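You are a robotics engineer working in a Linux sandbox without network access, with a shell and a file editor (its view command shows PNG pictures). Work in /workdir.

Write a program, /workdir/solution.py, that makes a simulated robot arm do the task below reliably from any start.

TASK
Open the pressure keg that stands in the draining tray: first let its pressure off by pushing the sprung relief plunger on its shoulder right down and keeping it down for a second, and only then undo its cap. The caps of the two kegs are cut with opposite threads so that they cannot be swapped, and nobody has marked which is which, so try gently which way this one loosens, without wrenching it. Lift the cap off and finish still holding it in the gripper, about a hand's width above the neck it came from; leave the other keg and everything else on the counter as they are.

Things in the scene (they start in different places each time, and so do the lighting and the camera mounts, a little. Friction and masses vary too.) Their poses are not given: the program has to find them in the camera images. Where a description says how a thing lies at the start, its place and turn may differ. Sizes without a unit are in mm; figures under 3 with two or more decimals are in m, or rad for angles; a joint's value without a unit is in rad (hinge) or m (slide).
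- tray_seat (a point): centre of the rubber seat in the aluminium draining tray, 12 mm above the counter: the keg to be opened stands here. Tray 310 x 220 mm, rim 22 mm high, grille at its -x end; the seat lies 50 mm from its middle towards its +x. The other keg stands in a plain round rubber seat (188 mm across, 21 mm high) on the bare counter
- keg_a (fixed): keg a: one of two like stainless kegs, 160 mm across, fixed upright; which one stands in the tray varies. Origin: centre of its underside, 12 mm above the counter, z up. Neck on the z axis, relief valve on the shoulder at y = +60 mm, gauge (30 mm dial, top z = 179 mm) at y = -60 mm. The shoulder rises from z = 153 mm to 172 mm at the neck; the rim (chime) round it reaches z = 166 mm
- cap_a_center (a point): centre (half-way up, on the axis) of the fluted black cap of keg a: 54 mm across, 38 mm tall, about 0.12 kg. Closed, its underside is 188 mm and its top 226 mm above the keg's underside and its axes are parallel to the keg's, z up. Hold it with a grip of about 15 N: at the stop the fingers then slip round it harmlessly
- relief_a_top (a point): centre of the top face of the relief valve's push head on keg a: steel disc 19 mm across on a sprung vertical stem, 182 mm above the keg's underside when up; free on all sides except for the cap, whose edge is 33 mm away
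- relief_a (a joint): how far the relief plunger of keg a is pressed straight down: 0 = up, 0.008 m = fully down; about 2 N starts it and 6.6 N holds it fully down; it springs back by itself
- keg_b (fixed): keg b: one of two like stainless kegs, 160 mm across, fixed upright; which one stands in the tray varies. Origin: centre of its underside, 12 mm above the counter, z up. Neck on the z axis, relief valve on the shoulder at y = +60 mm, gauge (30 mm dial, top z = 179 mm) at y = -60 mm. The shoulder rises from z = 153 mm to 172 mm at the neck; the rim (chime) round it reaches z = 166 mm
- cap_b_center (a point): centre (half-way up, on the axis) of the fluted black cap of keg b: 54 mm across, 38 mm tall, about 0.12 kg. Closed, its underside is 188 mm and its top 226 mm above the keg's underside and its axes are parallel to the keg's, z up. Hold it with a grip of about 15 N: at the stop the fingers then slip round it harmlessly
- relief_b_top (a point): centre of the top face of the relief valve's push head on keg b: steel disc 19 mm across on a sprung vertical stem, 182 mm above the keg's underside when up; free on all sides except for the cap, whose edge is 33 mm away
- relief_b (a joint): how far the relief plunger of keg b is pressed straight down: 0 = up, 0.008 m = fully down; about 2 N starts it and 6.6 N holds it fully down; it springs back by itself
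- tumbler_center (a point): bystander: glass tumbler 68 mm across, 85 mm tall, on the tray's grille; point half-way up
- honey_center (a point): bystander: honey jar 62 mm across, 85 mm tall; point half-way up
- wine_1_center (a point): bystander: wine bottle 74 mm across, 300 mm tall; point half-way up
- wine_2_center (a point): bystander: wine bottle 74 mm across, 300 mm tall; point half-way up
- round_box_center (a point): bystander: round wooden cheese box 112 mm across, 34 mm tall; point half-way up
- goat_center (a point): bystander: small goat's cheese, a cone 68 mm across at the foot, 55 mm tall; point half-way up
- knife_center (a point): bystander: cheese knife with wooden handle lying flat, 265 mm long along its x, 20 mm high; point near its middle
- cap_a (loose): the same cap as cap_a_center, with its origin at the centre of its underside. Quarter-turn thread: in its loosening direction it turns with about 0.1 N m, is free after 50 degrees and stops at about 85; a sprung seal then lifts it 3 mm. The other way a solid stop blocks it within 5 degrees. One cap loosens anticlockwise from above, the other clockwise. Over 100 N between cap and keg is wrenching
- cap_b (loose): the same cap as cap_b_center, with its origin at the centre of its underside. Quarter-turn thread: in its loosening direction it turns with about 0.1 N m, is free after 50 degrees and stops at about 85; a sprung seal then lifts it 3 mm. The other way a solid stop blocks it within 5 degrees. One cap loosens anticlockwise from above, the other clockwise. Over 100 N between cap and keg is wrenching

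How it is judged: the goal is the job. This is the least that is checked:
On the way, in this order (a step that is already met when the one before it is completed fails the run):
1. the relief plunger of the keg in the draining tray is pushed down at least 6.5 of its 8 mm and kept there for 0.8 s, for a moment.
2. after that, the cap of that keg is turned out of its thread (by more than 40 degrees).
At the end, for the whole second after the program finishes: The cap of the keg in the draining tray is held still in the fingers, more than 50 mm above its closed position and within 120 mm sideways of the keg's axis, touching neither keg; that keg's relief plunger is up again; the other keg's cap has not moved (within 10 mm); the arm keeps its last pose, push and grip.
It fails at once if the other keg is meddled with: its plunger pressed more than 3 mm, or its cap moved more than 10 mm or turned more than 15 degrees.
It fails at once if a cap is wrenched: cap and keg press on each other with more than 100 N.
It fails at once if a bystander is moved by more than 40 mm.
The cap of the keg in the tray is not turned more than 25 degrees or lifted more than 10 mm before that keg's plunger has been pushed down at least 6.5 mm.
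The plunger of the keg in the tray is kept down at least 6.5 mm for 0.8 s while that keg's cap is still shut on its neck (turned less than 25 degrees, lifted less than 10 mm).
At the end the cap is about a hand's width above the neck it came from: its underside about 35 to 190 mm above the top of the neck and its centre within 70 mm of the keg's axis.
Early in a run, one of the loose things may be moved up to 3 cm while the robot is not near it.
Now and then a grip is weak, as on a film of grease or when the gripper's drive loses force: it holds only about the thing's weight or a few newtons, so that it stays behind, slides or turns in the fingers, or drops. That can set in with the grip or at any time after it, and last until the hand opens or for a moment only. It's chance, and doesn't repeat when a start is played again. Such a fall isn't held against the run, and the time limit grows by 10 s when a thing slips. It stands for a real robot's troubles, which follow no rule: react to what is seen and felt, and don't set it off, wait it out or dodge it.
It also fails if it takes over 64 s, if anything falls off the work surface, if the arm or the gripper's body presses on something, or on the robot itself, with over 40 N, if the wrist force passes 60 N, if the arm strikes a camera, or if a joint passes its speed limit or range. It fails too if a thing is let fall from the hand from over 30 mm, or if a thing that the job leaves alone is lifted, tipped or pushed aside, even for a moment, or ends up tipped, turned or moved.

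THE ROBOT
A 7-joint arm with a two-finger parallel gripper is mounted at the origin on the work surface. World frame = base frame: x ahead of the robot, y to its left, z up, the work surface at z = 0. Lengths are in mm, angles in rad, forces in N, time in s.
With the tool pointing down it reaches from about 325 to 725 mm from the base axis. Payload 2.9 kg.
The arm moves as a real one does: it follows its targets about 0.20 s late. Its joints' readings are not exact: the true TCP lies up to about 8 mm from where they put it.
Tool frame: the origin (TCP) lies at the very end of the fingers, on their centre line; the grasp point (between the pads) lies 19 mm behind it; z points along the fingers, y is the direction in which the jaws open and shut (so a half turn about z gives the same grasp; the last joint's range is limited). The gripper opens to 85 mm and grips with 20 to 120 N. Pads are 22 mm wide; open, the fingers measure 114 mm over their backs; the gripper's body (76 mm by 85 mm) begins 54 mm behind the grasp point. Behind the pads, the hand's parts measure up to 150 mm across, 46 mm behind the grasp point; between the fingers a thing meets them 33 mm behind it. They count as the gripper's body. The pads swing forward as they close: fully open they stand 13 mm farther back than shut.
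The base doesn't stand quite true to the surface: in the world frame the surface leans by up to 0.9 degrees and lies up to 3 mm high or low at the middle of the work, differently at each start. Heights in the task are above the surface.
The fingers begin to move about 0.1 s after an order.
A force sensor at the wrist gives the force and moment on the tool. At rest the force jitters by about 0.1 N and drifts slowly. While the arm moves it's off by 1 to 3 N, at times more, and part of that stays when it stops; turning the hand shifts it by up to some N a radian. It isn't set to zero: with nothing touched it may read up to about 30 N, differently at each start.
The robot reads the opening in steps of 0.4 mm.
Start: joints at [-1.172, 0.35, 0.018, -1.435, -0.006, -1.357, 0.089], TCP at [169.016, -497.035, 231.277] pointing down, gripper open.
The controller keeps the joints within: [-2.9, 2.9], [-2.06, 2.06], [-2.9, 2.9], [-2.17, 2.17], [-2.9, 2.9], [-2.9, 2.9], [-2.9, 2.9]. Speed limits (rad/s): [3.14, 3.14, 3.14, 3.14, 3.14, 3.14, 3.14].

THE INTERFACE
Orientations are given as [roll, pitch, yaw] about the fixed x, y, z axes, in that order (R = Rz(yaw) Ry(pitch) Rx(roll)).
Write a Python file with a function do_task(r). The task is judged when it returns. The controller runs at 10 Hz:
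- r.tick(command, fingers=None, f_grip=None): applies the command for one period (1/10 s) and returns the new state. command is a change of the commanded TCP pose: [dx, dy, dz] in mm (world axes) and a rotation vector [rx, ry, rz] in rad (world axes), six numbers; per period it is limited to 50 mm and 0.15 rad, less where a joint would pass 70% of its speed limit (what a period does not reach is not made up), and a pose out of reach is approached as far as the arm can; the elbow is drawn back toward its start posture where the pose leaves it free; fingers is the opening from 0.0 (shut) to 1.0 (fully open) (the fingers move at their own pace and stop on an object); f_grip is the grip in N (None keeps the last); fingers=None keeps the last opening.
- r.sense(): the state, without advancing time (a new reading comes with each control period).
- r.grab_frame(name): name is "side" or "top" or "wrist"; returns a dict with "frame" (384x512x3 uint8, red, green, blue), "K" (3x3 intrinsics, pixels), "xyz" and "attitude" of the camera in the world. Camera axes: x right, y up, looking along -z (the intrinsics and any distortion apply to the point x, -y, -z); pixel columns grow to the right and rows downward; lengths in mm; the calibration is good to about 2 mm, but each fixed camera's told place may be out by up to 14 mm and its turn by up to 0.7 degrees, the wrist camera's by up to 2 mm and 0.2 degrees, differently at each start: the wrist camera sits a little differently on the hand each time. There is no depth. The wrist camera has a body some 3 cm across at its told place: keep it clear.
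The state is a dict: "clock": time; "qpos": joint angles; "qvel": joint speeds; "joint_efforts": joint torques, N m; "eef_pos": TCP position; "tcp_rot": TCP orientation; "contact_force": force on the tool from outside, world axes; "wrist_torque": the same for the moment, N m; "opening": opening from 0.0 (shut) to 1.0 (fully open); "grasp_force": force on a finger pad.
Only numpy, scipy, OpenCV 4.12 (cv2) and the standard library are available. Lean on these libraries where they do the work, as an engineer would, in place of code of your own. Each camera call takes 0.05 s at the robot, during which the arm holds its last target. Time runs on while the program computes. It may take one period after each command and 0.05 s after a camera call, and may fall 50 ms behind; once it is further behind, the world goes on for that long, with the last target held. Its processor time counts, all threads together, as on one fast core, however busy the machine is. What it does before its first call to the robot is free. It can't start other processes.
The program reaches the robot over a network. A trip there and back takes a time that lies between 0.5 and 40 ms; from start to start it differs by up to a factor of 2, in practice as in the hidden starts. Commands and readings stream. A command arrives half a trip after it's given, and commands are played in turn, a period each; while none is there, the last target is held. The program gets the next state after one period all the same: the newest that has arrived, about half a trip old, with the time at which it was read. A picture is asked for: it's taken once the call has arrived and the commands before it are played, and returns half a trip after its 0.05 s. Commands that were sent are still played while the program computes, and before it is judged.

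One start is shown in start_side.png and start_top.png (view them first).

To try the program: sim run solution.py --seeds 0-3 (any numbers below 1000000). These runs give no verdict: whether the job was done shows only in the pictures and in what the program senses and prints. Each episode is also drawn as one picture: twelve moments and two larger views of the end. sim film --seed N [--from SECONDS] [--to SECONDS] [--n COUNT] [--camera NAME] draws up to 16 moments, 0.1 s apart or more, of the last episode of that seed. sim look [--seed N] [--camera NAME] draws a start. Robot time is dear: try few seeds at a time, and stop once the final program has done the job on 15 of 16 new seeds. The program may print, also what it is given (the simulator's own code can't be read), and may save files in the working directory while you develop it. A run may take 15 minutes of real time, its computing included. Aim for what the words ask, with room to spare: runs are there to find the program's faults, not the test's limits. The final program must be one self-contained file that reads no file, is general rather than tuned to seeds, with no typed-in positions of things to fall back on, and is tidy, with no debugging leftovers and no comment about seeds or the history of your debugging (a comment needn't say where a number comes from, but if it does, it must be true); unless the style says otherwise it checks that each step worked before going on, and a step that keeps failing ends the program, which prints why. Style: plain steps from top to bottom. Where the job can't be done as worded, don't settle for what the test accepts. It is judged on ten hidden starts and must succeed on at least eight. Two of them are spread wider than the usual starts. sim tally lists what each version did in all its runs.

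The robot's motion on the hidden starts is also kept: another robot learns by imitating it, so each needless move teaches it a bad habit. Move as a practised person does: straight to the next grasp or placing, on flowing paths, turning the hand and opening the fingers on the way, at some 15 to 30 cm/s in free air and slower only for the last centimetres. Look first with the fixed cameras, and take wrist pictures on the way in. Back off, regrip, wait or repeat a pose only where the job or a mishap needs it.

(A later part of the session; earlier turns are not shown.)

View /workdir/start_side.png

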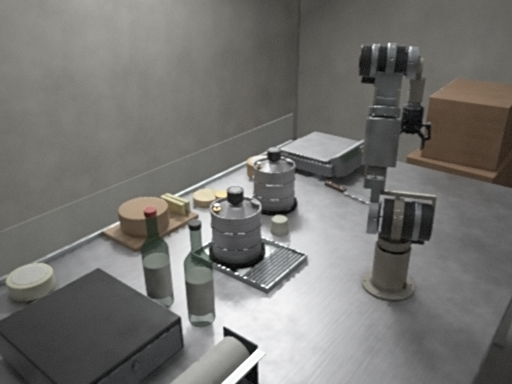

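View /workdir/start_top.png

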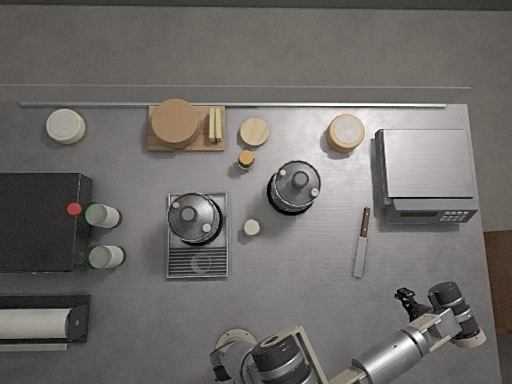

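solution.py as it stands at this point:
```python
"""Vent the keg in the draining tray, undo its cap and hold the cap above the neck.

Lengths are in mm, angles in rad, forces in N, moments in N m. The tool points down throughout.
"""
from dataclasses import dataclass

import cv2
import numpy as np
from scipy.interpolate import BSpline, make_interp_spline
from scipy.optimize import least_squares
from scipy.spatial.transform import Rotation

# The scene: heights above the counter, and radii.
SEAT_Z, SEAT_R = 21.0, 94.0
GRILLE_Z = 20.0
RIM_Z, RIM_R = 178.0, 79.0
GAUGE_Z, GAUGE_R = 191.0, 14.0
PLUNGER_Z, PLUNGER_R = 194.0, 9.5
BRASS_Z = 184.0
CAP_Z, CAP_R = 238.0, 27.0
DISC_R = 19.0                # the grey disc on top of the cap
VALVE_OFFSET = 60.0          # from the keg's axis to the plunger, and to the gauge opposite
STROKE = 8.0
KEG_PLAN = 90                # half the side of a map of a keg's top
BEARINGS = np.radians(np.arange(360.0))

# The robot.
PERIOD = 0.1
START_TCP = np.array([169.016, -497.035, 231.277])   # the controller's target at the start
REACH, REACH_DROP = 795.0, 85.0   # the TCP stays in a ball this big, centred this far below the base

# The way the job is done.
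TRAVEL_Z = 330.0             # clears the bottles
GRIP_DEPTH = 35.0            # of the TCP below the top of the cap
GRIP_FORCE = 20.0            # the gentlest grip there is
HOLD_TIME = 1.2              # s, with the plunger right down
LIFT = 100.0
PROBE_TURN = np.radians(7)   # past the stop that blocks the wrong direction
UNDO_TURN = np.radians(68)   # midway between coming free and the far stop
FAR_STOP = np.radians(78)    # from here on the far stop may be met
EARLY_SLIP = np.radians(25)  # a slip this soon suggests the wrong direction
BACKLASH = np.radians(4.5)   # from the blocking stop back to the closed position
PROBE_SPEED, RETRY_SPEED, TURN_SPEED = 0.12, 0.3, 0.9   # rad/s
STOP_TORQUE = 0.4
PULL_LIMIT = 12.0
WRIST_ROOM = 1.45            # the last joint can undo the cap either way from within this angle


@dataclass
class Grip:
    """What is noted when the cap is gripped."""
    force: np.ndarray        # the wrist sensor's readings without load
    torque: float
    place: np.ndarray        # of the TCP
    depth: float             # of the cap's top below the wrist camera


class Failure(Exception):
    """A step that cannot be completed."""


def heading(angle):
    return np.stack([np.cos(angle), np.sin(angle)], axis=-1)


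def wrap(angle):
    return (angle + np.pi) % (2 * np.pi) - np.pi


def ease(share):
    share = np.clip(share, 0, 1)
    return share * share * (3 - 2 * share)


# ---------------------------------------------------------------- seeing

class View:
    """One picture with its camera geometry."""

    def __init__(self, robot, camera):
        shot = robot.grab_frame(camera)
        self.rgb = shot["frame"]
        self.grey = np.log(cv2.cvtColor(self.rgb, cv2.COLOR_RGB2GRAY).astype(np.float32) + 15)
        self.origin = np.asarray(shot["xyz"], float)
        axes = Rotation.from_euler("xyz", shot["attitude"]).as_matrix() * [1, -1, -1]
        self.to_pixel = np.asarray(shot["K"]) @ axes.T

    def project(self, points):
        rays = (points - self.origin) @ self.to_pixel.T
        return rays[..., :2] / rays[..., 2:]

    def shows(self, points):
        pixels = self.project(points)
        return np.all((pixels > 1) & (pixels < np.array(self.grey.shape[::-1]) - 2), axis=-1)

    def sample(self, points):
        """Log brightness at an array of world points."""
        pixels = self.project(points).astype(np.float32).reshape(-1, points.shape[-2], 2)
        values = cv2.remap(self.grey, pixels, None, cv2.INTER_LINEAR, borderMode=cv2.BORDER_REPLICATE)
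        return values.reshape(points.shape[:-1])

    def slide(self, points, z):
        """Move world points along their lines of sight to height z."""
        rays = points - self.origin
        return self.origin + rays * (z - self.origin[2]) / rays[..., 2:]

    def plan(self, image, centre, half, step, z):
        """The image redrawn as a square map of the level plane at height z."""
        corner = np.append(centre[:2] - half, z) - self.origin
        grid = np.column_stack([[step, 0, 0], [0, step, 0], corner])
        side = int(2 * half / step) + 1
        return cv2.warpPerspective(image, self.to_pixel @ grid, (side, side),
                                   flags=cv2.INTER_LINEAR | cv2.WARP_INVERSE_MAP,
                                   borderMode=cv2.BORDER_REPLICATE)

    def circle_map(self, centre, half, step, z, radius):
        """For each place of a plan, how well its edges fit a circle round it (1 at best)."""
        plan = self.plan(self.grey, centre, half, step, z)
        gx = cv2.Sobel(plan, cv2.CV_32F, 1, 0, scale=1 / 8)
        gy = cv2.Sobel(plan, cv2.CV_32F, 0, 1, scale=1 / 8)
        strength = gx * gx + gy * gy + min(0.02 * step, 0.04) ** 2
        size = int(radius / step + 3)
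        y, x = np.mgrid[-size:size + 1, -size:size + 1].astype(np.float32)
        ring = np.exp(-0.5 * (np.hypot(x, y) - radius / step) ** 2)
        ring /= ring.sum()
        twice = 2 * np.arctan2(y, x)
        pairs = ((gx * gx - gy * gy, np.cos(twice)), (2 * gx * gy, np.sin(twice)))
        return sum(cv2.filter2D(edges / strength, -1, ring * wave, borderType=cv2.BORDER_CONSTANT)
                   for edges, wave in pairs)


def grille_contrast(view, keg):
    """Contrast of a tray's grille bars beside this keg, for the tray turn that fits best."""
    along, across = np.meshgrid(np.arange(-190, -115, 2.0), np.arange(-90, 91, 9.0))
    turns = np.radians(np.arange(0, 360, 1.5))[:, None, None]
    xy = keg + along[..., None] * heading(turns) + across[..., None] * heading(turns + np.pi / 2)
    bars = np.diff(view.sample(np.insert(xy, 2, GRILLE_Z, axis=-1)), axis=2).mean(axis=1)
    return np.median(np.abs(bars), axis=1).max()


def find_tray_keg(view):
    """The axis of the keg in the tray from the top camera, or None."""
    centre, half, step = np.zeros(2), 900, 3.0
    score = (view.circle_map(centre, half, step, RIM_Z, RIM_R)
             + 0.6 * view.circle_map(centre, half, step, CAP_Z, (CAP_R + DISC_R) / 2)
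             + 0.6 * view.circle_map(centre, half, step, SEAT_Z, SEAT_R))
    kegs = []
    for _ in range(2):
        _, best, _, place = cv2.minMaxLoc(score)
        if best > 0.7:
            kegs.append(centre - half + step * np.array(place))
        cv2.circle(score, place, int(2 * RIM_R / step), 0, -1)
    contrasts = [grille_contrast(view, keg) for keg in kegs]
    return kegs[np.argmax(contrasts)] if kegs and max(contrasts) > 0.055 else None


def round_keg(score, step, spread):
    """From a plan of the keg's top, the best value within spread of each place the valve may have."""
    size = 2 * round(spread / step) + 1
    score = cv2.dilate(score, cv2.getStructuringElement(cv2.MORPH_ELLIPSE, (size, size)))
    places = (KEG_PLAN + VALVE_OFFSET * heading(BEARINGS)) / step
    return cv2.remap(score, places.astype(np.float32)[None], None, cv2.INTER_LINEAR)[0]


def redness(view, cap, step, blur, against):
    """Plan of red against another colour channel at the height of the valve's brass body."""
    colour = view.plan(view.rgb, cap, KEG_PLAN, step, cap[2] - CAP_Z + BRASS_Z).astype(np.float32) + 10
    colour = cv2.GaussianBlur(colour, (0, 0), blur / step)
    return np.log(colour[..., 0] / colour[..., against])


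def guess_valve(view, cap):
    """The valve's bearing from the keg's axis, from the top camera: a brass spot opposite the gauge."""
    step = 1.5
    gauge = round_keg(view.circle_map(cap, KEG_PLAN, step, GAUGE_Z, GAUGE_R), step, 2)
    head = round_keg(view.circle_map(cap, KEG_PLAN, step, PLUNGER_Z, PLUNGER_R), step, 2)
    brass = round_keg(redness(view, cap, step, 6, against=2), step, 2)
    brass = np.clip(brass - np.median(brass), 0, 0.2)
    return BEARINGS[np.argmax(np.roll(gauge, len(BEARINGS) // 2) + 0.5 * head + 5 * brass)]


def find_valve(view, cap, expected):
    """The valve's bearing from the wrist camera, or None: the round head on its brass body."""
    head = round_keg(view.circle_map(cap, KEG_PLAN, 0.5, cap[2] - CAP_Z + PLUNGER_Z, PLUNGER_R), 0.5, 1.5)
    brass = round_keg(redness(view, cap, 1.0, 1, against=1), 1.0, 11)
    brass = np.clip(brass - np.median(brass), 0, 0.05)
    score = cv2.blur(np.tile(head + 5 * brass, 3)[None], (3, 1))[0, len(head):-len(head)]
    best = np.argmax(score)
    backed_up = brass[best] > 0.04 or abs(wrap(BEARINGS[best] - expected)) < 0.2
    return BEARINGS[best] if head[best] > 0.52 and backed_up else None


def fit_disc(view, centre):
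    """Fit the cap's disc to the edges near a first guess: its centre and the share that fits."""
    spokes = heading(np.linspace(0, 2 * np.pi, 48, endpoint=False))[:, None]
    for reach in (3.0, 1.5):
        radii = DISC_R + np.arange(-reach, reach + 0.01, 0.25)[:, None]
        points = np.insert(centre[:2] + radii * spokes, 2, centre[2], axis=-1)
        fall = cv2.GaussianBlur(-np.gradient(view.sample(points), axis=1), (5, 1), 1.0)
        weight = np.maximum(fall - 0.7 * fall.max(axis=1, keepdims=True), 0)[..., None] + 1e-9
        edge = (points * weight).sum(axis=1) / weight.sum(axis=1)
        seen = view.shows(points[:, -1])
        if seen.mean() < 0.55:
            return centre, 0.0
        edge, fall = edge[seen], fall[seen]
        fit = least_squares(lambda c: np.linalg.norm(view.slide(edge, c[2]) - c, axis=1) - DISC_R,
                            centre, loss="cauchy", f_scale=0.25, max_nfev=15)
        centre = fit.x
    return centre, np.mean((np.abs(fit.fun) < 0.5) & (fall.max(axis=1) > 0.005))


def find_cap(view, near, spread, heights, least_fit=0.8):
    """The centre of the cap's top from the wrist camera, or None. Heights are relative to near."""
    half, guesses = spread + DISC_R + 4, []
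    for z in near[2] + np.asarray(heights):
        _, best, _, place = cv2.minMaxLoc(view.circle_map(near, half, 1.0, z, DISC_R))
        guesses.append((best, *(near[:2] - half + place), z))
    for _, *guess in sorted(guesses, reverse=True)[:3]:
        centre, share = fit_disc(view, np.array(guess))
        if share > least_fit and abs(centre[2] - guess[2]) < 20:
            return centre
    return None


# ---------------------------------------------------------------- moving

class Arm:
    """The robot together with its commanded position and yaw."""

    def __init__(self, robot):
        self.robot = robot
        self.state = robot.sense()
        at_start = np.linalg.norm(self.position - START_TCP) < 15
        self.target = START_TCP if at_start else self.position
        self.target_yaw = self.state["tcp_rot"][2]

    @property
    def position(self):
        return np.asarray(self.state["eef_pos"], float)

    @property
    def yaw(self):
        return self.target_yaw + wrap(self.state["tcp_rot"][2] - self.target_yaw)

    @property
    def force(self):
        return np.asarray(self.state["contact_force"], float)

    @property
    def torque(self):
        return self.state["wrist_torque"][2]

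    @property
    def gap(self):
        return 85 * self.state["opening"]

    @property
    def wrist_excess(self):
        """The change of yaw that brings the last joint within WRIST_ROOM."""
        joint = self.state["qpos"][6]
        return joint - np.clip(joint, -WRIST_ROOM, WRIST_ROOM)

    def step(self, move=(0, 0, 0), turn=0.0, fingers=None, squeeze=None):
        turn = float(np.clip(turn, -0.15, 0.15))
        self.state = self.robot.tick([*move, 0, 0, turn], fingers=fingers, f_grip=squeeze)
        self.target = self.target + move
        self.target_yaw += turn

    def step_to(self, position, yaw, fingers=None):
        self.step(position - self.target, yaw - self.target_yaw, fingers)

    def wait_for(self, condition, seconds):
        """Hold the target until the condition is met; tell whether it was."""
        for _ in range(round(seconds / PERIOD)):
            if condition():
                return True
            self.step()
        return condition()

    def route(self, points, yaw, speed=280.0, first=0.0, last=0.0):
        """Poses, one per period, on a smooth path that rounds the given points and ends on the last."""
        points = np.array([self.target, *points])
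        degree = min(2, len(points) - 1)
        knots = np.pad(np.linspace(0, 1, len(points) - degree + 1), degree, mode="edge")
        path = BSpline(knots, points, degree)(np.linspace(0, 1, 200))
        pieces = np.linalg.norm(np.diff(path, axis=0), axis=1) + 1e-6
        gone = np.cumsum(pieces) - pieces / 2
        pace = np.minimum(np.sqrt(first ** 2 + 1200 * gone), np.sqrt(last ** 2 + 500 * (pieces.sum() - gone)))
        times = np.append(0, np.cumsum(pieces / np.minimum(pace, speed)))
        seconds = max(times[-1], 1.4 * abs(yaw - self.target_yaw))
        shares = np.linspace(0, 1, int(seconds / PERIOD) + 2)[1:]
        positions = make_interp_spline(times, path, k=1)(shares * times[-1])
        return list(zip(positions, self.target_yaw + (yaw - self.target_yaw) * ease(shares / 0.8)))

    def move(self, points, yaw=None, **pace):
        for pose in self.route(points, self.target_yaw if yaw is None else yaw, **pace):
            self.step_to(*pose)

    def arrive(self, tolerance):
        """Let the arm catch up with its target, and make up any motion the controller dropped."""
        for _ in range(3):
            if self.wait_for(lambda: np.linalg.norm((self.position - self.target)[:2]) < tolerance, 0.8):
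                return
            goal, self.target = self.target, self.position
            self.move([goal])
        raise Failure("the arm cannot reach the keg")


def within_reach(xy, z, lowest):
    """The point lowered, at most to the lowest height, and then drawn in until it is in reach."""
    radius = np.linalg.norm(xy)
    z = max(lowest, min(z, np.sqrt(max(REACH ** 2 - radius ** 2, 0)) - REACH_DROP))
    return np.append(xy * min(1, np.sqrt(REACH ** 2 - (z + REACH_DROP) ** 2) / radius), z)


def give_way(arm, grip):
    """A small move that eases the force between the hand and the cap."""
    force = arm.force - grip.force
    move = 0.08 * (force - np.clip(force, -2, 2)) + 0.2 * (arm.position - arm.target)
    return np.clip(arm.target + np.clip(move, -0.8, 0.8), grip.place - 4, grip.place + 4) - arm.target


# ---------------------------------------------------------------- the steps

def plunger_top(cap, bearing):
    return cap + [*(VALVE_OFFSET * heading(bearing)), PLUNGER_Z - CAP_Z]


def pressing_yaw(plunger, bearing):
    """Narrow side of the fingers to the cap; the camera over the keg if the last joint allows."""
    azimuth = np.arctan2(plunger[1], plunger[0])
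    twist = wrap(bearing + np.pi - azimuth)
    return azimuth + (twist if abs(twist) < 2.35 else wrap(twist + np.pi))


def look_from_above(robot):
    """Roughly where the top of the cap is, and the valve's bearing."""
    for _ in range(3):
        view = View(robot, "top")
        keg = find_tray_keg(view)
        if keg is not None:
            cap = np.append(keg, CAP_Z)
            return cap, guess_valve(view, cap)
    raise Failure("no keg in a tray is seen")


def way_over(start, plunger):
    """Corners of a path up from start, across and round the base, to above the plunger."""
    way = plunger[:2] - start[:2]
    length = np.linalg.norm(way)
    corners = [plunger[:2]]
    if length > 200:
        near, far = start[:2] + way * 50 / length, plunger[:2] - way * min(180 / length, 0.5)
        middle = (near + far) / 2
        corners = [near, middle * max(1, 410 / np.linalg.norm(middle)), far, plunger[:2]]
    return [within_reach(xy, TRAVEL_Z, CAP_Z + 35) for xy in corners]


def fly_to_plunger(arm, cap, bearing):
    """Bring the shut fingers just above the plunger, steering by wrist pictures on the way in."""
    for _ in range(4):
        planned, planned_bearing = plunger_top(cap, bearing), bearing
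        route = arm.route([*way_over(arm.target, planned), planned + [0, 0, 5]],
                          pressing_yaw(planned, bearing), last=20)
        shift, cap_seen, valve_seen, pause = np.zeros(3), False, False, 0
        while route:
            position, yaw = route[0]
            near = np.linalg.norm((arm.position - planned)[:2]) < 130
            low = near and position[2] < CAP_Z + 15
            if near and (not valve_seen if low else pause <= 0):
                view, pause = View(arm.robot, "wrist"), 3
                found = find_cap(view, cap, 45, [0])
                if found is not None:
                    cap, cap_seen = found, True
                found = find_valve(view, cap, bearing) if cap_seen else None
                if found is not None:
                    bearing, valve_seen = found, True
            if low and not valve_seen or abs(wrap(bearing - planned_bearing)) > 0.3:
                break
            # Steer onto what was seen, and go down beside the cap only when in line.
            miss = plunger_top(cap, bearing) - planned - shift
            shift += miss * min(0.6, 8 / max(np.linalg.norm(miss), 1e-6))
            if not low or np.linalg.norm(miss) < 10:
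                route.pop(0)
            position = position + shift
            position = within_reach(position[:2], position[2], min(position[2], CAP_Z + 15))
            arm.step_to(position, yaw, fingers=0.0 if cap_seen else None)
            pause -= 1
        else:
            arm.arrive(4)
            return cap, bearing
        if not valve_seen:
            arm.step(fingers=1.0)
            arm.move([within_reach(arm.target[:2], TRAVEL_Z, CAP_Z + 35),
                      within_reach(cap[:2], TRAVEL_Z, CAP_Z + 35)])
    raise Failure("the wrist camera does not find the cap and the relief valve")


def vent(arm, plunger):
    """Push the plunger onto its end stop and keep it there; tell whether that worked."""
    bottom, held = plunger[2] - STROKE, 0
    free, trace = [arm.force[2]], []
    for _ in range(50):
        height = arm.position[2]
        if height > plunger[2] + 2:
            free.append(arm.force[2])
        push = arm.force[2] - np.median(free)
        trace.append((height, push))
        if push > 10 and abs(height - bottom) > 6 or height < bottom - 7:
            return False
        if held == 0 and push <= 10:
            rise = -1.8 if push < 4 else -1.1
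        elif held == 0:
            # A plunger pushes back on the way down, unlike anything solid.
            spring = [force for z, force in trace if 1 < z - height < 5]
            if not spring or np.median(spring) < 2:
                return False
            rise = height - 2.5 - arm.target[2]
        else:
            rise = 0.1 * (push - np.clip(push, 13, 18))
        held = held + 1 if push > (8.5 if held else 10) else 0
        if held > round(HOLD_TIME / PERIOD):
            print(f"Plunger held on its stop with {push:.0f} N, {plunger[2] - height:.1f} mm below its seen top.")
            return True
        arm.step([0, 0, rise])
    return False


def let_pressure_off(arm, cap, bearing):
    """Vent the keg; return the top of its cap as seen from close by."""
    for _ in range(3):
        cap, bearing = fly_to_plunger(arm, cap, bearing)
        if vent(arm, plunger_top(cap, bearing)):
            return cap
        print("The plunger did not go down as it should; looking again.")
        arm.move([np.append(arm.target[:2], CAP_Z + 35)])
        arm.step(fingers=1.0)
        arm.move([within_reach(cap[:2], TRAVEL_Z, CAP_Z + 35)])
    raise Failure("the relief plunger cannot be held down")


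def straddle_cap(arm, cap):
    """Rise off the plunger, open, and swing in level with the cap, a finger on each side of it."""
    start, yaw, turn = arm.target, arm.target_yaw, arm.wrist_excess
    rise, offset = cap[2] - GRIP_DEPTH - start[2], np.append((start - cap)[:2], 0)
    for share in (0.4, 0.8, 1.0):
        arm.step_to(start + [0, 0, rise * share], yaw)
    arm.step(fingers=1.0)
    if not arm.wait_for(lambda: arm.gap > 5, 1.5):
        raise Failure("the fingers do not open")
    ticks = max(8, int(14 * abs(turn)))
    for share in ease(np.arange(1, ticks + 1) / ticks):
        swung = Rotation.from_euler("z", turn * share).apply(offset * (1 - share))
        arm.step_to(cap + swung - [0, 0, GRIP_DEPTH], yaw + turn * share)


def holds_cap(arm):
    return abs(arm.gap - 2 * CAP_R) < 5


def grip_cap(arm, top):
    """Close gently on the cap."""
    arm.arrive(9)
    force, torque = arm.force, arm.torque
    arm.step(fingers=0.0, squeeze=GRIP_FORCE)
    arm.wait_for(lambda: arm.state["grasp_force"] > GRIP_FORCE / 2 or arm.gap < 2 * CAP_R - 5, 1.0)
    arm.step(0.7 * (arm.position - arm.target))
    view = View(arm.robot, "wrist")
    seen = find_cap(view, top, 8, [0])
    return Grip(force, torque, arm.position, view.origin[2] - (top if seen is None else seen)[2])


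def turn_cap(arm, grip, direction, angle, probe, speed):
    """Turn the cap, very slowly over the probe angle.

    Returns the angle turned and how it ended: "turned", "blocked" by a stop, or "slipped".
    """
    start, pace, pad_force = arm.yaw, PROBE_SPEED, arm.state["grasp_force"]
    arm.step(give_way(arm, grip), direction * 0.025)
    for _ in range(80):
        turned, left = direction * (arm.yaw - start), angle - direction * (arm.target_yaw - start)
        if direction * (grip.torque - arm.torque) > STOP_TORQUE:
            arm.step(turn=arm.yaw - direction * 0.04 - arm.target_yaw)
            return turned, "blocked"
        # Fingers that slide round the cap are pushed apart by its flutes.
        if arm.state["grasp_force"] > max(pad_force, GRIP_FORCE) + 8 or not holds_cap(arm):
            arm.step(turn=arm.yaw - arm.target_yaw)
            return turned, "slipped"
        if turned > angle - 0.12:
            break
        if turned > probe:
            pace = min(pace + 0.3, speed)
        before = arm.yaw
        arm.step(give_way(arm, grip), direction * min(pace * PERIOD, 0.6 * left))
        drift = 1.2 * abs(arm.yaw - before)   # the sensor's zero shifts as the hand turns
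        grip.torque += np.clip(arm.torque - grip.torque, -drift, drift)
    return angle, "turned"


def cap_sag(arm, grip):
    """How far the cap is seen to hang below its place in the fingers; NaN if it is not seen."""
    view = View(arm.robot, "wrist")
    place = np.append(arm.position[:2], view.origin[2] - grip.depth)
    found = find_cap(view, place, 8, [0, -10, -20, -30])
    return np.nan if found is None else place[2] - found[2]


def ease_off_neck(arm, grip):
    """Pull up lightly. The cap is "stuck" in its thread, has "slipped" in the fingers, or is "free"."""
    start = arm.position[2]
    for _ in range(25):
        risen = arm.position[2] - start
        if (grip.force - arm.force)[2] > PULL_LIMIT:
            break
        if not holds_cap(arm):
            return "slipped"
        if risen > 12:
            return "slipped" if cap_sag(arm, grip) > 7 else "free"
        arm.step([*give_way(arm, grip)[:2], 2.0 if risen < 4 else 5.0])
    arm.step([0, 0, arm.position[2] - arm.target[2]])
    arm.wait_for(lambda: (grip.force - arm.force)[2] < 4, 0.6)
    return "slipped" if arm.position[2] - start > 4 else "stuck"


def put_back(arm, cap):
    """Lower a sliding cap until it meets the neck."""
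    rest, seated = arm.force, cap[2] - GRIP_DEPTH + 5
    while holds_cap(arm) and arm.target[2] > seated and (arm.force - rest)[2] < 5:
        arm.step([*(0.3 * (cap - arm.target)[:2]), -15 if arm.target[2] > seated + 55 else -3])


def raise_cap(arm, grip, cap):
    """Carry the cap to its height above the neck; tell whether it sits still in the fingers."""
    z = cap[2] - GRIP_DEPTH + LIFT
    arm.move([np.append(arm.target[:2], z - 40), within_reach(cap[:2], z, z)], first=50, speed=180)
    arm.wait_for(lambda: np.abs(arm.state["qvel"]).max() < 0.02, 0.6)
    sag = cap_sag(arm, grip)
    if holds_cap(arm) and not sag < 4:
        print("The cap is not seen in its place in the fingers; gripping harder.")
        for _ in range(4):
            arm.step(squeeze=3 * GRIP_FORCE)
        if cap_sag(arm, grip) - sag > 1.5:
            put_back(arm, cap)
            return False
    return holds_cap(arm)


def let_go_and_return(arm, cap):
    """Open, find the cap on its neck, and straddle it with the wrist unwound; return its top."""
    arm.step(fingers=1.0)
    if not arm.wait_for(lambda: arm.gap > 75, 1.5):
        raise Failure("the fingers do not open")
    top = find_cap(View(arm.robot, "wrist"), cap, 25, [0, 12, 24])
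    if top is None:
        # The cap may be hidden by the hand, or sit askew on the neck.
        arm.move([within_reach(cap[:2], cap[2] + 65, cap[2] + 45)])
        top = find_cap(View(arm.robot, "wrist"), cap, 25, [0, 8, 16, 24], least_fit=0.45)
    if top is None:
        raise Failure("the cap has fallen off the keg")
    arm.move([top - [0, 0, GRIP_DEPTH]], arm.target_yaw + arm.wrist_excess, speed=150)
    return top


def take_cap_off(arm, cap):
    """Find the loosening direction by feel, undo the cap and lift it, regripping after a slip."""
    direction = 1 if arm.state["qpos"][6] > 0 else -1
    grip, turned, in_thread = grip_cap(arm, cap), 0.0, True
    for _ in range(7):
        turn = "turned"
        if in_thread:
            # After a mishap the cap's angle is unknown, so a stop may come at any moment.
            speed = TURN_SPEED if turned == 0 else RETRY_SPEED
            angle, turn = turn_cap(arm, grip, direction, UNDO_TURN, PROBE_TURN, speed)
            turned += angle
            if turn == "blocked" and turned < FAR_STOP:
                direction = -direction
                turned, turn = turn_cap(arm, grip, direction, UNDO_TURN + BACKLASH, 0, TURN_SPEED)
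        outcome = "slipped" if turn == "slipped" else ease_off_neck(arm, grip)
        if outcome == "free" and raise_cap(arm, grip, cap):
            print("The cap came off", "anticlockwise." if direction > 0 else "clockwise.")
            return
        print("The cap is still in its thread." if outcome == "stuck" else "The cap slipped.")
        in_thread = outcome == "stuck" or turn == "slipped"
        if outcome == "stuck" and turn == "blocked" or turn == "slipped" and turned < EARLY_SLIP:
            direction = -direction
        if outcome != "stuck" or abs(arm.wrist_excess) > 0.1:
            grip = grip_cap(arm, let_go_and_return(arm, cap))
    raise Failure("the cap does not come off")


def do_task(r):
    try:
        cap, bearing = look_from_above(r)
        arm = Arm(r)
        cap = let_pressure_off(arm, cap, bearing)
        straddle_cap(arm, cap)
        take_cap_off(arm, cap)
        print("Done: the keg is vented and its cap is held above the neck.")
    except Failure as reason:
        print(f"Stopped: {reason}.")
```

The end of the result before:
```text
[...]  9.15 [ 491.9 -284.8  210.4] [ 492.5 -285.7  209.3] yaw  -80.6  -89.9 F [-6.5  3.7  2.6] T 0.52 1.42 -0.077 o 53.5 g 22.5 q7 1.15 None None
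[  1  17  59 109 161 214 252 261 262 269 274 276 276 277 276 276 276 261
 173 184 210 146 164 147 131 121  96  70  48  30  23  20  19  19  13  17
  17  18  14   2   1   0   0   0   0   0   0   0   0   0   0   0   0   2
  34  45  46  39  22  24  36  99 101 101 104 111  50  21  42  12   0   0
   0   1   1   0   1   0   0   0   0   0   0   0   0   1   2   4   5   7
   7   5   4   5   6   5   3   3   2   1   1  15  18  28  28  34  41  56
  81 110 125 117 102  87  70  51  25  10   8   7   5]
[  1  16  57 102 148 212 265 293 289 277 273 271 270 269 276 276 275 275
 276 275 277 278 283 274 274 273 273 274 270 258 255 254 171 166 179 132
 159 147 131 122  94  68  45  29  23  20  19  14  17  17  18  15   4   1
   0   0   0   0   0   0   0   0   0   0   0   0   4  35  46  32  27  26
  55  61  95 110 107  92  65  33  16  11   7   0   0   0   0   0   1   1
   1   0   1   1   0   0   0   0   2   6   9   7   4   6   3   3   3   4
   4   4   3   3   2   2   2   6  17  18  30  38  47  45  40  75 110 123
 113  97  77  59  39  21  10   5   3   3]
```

```bash
cd /workdir; python3 - <<'E'
s=open('solution.py').read()
def rep(a,b):
    global s
    assert s.count(a)==1,(a,s.count(a)); s=s.replace(a,b)
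rep('return share * share * (3 - 2 * share)','return share ** 3 * (10 - 15 * share + 6 * share ** 2)')
rep('1.4 * abs(yaw','1.7 * abs(yaw')
rep('max(8, int(14','max(11, int(15')
rep('np.radians(7)   # past the stop that blocks the wrong direction','np.radians(9.5)  # past the stop that blocks the wrong direction, with the play in the fingers')
rep('direction * 0.025)','direction * 0.04)')
rep('''bottom, held = plunger[2] - STROKE, 0''','''bottom, held = plunger[2] - STROKE - TOUCH_OFFSET, 0''')
rep('''
# The way the job''','''TOUCH_OFFSET = 2.0           # the fingertips meet things this much lower than the camera puts them

# The way the job''')
rep('''REACH, REACH_DROP = 795.0, 85.0   # the TCP stays in a ball this big, centred this far below the base
''','''REACH, REACH_DROP = 795.0, 85.0   # the TCP stays in a ball this big, centred this far below the base
''')
open('solution.py','w').write(s)
E
sed -n 12,50p solution.py; awk 'length>115' solution.py; sim run solution.py --seeds 100-103
```

```text

# The scene: heights above the counter, and radii.
SEAT_Z, SEAT_R = 21.0, 94.0
GRILLE_Z = 20.0
RIM_Z, RIM_R = 178.0, 79.0
GAUGE_Z, GAUGE_R = 191.0, 14.0
PLUNGER_Z, PLUNGER_R = 194.0, 9.5
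BRASS_Z = 184.0
CAP_Z, CAP_R = 238.0, 27.0
DISC_R = 19.0                # the grey disc on top of the cap
VALVE_OFFSET = 60.0          # from the keg's axis to the plunger, and to the gauge opposite
STROKE = 8.0
KEG_PLAN = 90                # half the side of a map of a keg's top
BEARINGS = np.radians(np.arange(360.0))

# The robot.
PERIOD = 0.1
START_TCP = np.array([169.016, -497.035, 231.277])   # the controller's target at the start
REACH, REACH_DROP = 795.0, 85.0   # the TCP stays in a ball this big, centred this far below the base
TOUCH_OFFSET = 2.0           # the fingertips meet things this much lower than the camera puts them

# The way the job is done.
TRAVEL_Z = 330.0             # clears the bottles
GRIP_DEPTH = 35.0            # of the TCP below the top of the cap
GRIP_FORCE = 20.0            # the gentlest grip there is
HOLD_TIME = 1.2              # s, with the plunger right down
LIFT = 100.0
PROBE_TURN = np.radians(9.5)  # past the stop that blocks the wrong direction, with the play in the fingers
UNDO_TURN = np.radians(68)   # midway between coming free and the far stop
FAR_STOP = np.radians(78)    # from here on the far stop may be met
EARLY_SLIP = np.radians(25)  # a slip this soon suggests the wrong direction
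BACKLASH = np.radians(4.5)   # from the blocking stop back to the closed position
PROBE_SPEED, RETRY_SPEED, TURN_SPEED = 0.12, 0.3, 0.9   # rad/s
STOP_TORQUE = 0.4
PULL_LIMIT = 12.0
WRIST_ROOM = 1.45            # the last joint can undo the cap either way from within this angle


@dataclass
seed 100: ran (15.47 s, 0.09 s of it while the program computed)
  peaks (forces smoothed over 0.04 s; joint_speed as a share of its limit): {'wrist_N': 21.42, 'joint_speed': 0.42}
  printed:
    Plunger held on its stop with 18 N, 9.7 mm below its seen top.
    The cap came off anticlockwise.
    Done: the keg is vented and its cap is held above the neck.
seed 101: ran (14.37 s, 0.09 s of it while the program computed)
  peaks (forces smoothed over 0.04 s; joint_speed as a share of its limit): {'wrist_N': 21.62, 'joint_speed': 0.33}
  printed:
    Plunger held on its stop with 17 N, 10.5 mm below its seen top.
    The cap came off clockwise.
    Done: the keg is vented and its cap is held above the neck.
seed 102: ran (23.42 s, 0.07 s of it while the program computed)
  peaks (forces smoothed over 0.04 s; joint_speed as a share of its limit): {'wrist_N': 22.14, 'joint_speed': 0.45}
  printed:
    Plunger held on its stop with 18 N, 7.1 mm below its seen top.
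    The cap slipped.
    The cap slipped.
    The cap is still in its thread.
    The cap came off clockwise.
    Done: the keg is vented and its cap is held above the neck.
seed 103: ran (14.8 s, 0.09 s of it while the program computed)
  peaks (forces smoothed over 0.04 s; joint_speed as a share of its limit): {'wrist_N': 18.6, 'joint_speed': 0.28}
  printed:
    Plunger held on its stop with 18 N, 9.9 mm below its seen top.
    The cap came off anticlockwise.
    Done: the keg is vented and its cap is held above the neck.
seed 100 drawn, picture: /workdir/pics/film_32_100.png
seed 101 drawn, picture: /workdir/pics/film_32_101.png
seed 102 drawn, picture: /workdir/pics/film_32_102.png
seed 103 drawn, picture: /workdir/pics/film_32_103.png
4 run
```

```bash
cd /workdir; sim film --seed 102 --from 7 --to 22 --n 16 --camera wrist; cp $(ls -t pics/part*102.png | head -1) m2.png
cat > ends.py <<'E'
import cv2,glob,sys,os,numpy as np
ims=[cv2.imread(max(glob.glob(f'pics/film_*_{s}.png'),key=os.path.getmtime)) for s in sys.argv[1:]]
ims=[cv2.resize(np.hstack([i[675:],cv2.resize(i[450:675,900:],(600,450))]),None,fx=.55,fy=.55,interpolation=cv2.INTER_AREA) for i in ims]
cv2.imwrite('m.png',np.vstack([np.hstack(ims[i:i+2]) for i in range(0,len(ims),2)]))
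E
python3 ends.py 100 101 102 103
```

View /workdir/m2.png

View /workdir/m.png

```text
picture: /workdir/pics/part_1_102.png
```

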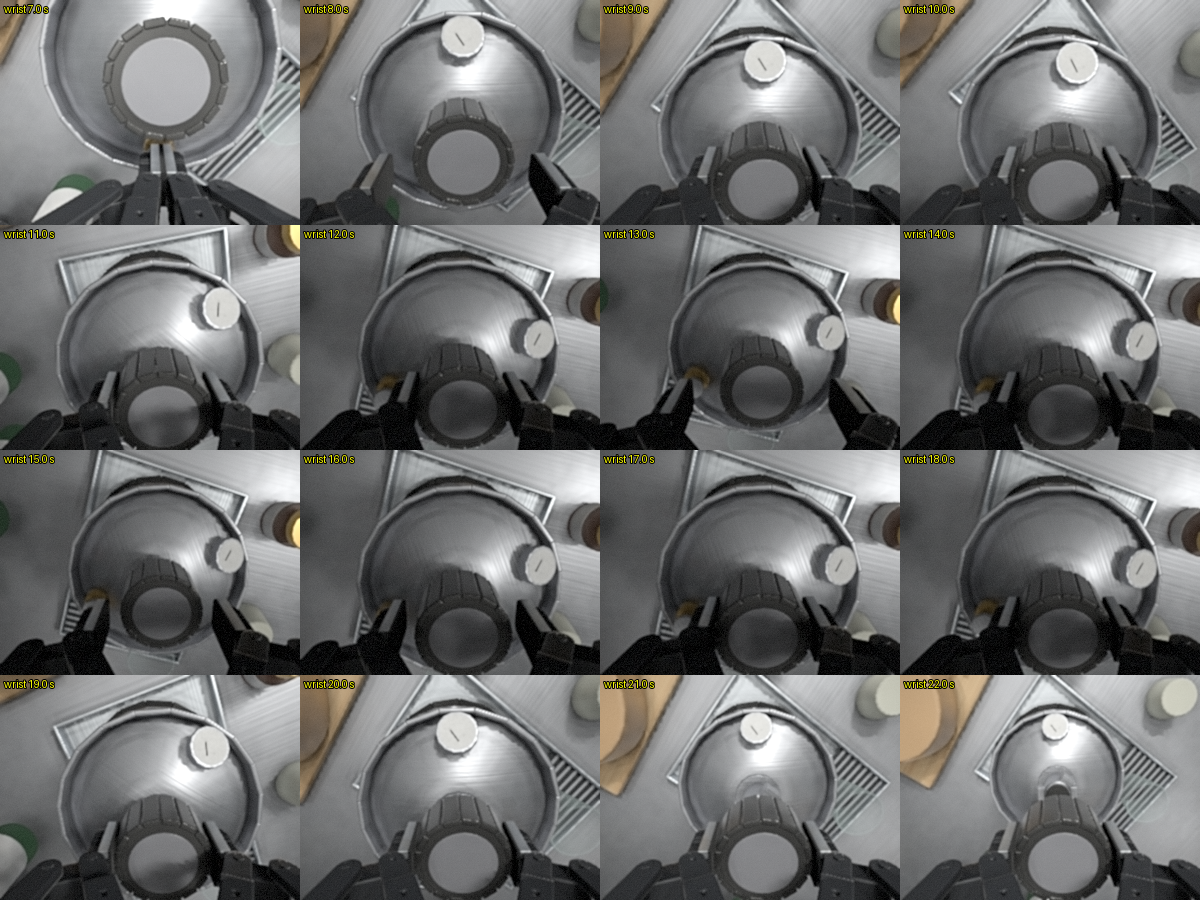

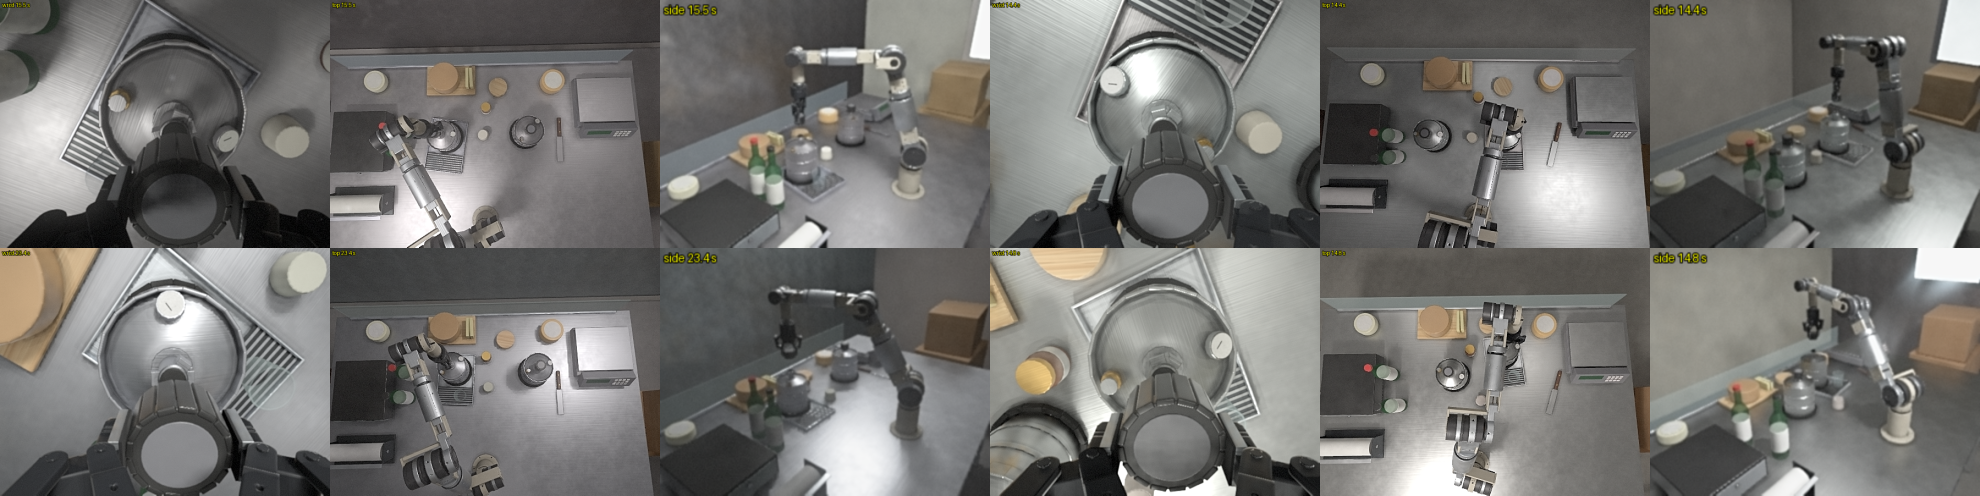

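```bash
cd /workdir; sim run solution.py --seeds 104-109 | grep -v drawn; python3 ends.py 104 105 106 107 108 109
```

View /workdir/m.png

```text
seed 104: ran (15.47 s, 0.08 s of it while the program computed)
  peaks (forces smoothed over 0.04 s; joint_speed as a share of its limit): {'wrist_N': 19.66, 'joint_speed': 0.36}
  printed:
    Plunger held on its stop with 18 N, 11.3 mm below its seen top.
    The cap came off anticlockwise.
    Done: the keg is vented and its cap is held above the neck.
seed 105: ran (15.57 s, 0.11 s of it while the program computed)
  peaks (forces smoothed over 0.04 s; joint_speed as a share of its limit): {'wrist_N': 22.76, 'joint_speed': 0.43}
  printed:
    Plunger held on its stop with 17 N, 8.8 mm below its seen top.
    The cap came off clockwise.
    Done: the keg is vented and its cap is held above the neck.
seed 106: ran (14.41 s, 0.09 s of it while the program computed)
  peaks (forces smoothed over 0.04 s; joint_speed as a share of its limit): {'wrist_N': 18.84, 'joint_speed': 0.28}
  printed:
    Plunger held on its stop with 18 N, 8.8 mm below its seen top.
    The cap came off clockwise.
    Done: the keg is vented and its cap is held above the neck.
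seed 107: ran (15.29 s, 0.08 s of it while the program computed)
  peaks (forces smoothed over 0.04 s; joint_speed as a share of its limit): {'wrist_N': 18.63, 'joint_speed': 0.28}
  printed:
    Plunger held on its stop with 17 N, 11.3 mm below its seen top.
    The cap came off anticlockwise.
    Done: the keg is vented and its cap is held above the neck.
seed 108: ran (15.55 s, 0.05 s of it while the program computed)
  peaks (forces smoothed over 0.04 s; joint_speed as a share of its limit): {'wrist_N': 19.9, 'joint_speed': 0.42}
  printed:
    Plunger held on its stop with 18 N, 8.7 mm below its seen top.
    The cap came off anticlockwise.
    Done: the keg is vented and its cap is held above the neck.
seed 109: ran (13.87 s, 0.07 s of it while the program computed)
  peaks (forces smoothed over 0.04 s; joint_speed as a share of its limit): {'wrist_N': 20.1, 'joint_speed': 0.28}
  printed:
    Plunger held on its stop with 18 N, 10.9 mm below its seen top.
    The cap came off anticlockwise.
    Done: the keg is vented and its cap is held above the neck.
6 run
```

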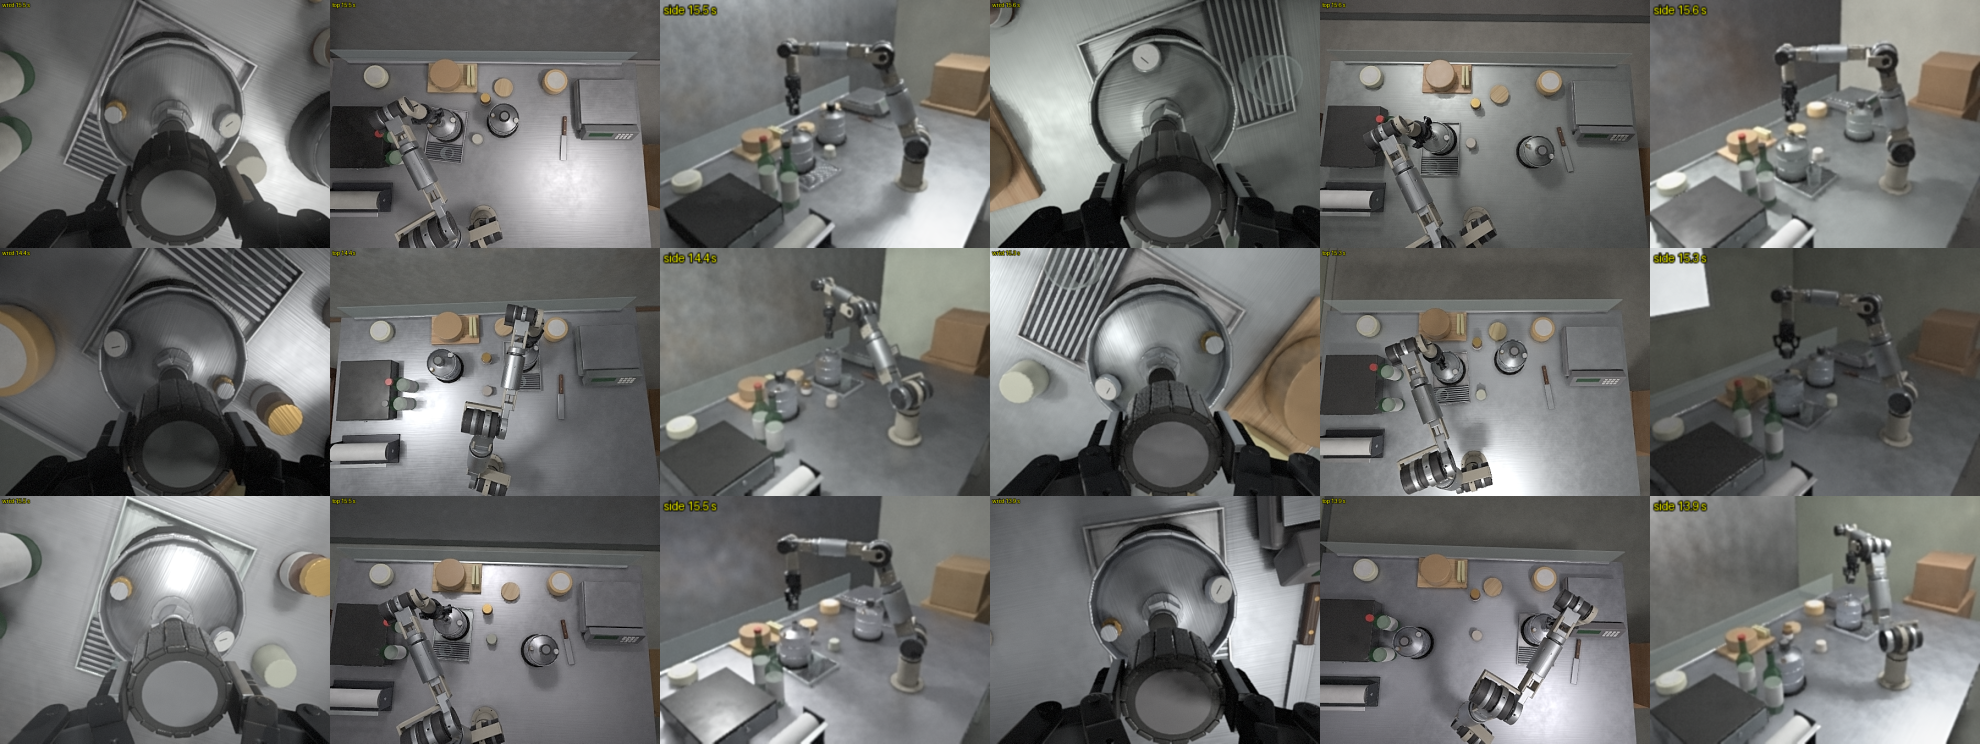

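```bash
cd /workdir; sim run solution.py --seeds 110-115 | grep -v drawn; python3 ends.py 110 111 112 113 114 115; sim tally | tail -8
```

View /workdir/m.png

```text
seed 110: ran (14.84 s, 0.12 s of it while the program computed)
  peaks (forces smoothed over 0.04 s; joint_speed as a share of its limit): {'wrist_N': 15.52, 'joint_speed': 0.38}
  printed:
    Plunger held on its stop with 15 N, 11.2 mm below its seen top.
    The cap came off anticlockwise.
    Done: the keg is vented and its cap is held above the neck.
seed 111: ran (15.24 s, 0.09 s of it while the program computed)
  peaks (forces smoothed over 0.04 s; joint_speed as a share of its limit): {'wrist_N': 19.91, 'joint_speed': 0.38}
  printed:
    Plunger held on its stop with 18 N, 9.6 mm below its seen top.
    The cap came off clockwise.
    Done: the keg is vented and its cap is held above the neck.
seed 112: ran (15.76 s, 0.12 s of it while the program computed)
  peaks (forces smoothed over 0.04 s; joint_speed as a share of its limit): {'wrist_N': 21.13, 'joint_speed': 0.28}
  printed:
    Plunger held on its stop with 18 N, 11.0 mm below its seen top.
    The cap came off anticlockwise.
    Done: the keg is vented and its cap is held above the neck.
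seed 113: ran (15.42 s, 0.1 s of it while the program computed)
  peaks (forces smoothed over 0.04 s; joint_speed as a share of its limit): {'wrist_N': 21.1, 'joint_speed': 0.3}
  printed:
    Plunger held on its stop with 18 N, 9.3 mm below its seen top.
    The cap came off clockwise.
    Done: the keg is vented and its cap is held above the neck.
seed 114: ran (13.87 s, 0.07 s of it while the program computed)
  peaks (forces smoothed over 0.04 s; joint_speed as a share of its limit): {'wrist_N': 19.26, 'joint_speed': 0.28}
  printed:
    Plunger held on its stop with 19 N, 8.2 mm below its seen top.
    The cap came off clockwise.
    Done: the keg is vented and its cap is held above the neck.
seed 115: ran (14.16 s, 0.07 s of it while the program computed)
  peaks (forces smoothed over 0.04 s; joint_speed as a share of its limit): {'wrist_N': 19.98, 'joint_speed': 0.28}
  printed:
    Plunger held on its stop with 18 N, 6.3 mm below its seen top.
    The cap came off clockwise.
    Done: the keg is vented and its cap is held above the neck.
6 run
version 4, dev.py: 4 runs, on seeds 3-6; peak wrist force 25 N, highest fall 0 mm, largest shift of a thing to be left alone 0 mm
version 5, dev.py: 5 runs, on seeds 6-10; peak wrist force 22 N, highest fall 0 mm, largest shift of a thing to be left alone 0 mm
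version 6, fault.py: 2 runs, on seeds 8-9; peak wrist force 26 N, highest fall 0 mm, largest shift of a thing to be left alone 0 mm
version 7, fault.py: 3 runs, on seeds 11-13; peak wrist force 26 N, highest fall 162 mm, largest shift of a thing to be left alone 1 mm
version 8, fault.py: 1 runs, on seeds 9; peak wrist force 19 N, highest fall 0 mm, largest shift of a thing to be left alone 0 mm
version 9, fault.py: 3 runs, on seeds 13-15; peak wrist force 26 N, highest fall 46 mm, largest shift of a thing to be left alone 0 mm
version 10, dev.py: 4 runs, on seeds 16-19; peak wrist force 24 N, highest fall 0 mm, largest shift of a thing to be left alone 0 mm
version 11, solution.py as it stands: 16 runs, on seeds 100-115; peak wrist force 23 N, highest fall 0 mm, largest shift of a thing to be left alone 0 mm
```

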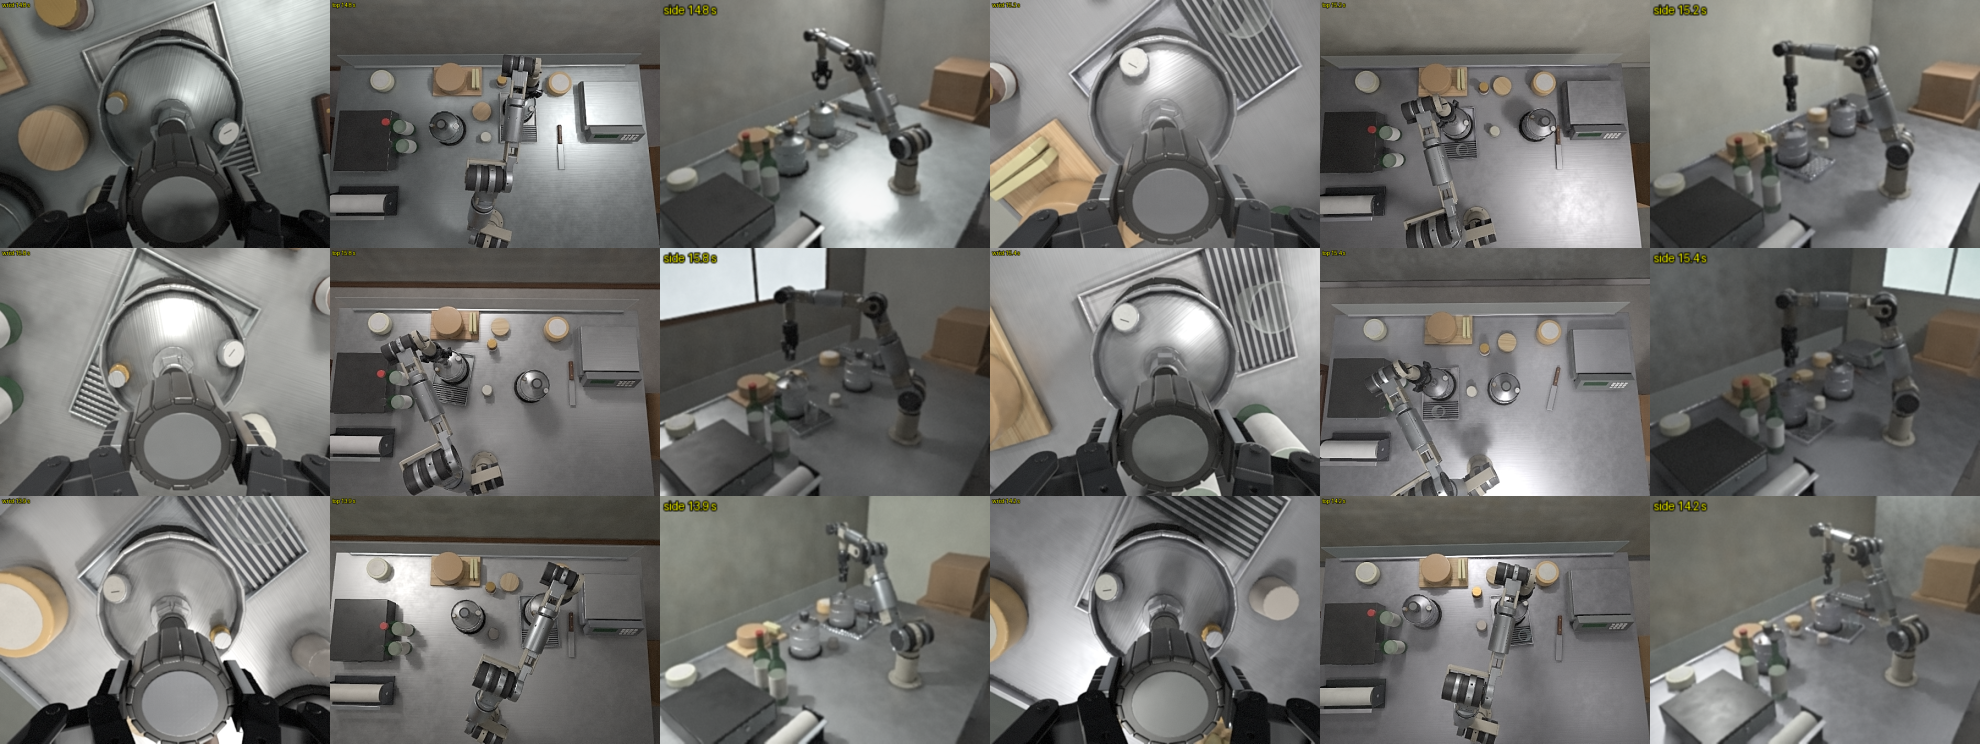

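```bash
cd /workdir; p=$(sim film --seed 115 --from 3.2 --to 6.8 --n 12 --camera wrist | awk '{print $2}'); cp $p m2.png; grep -n "open(\|pickle\|seed" solution.py; python3 -m pyflakes solution.py 2>/dev/null; wc -l solution.py
```

View /workdir/m2.png

```text
601 solution.py
```

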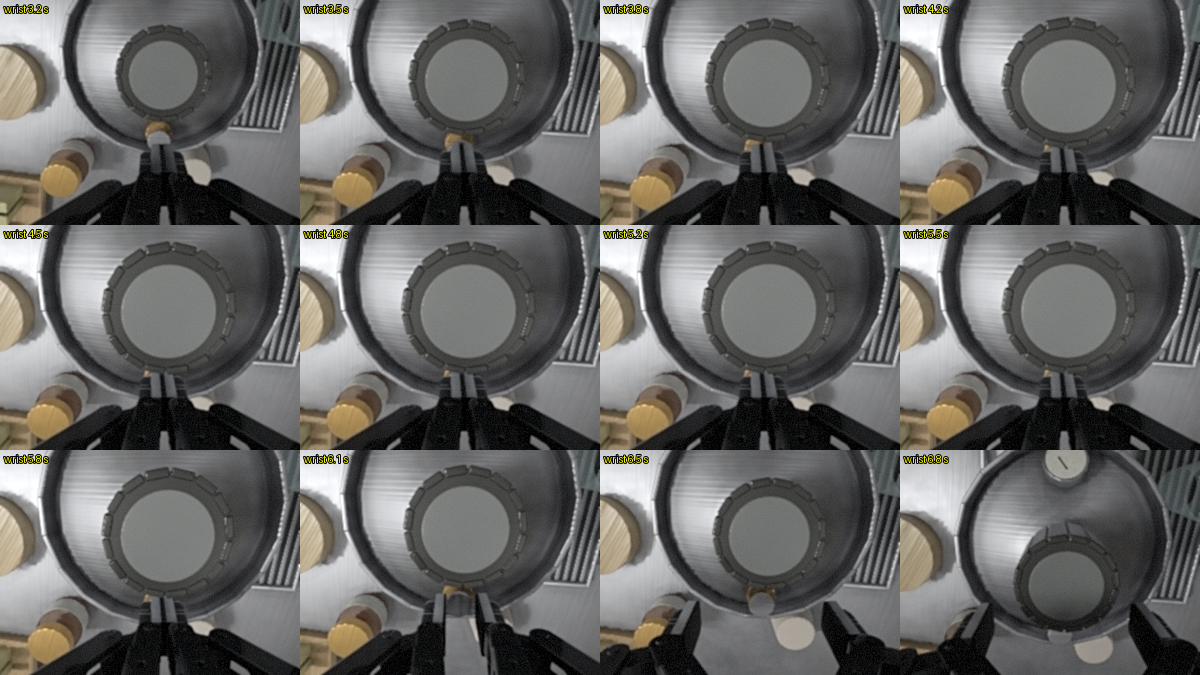

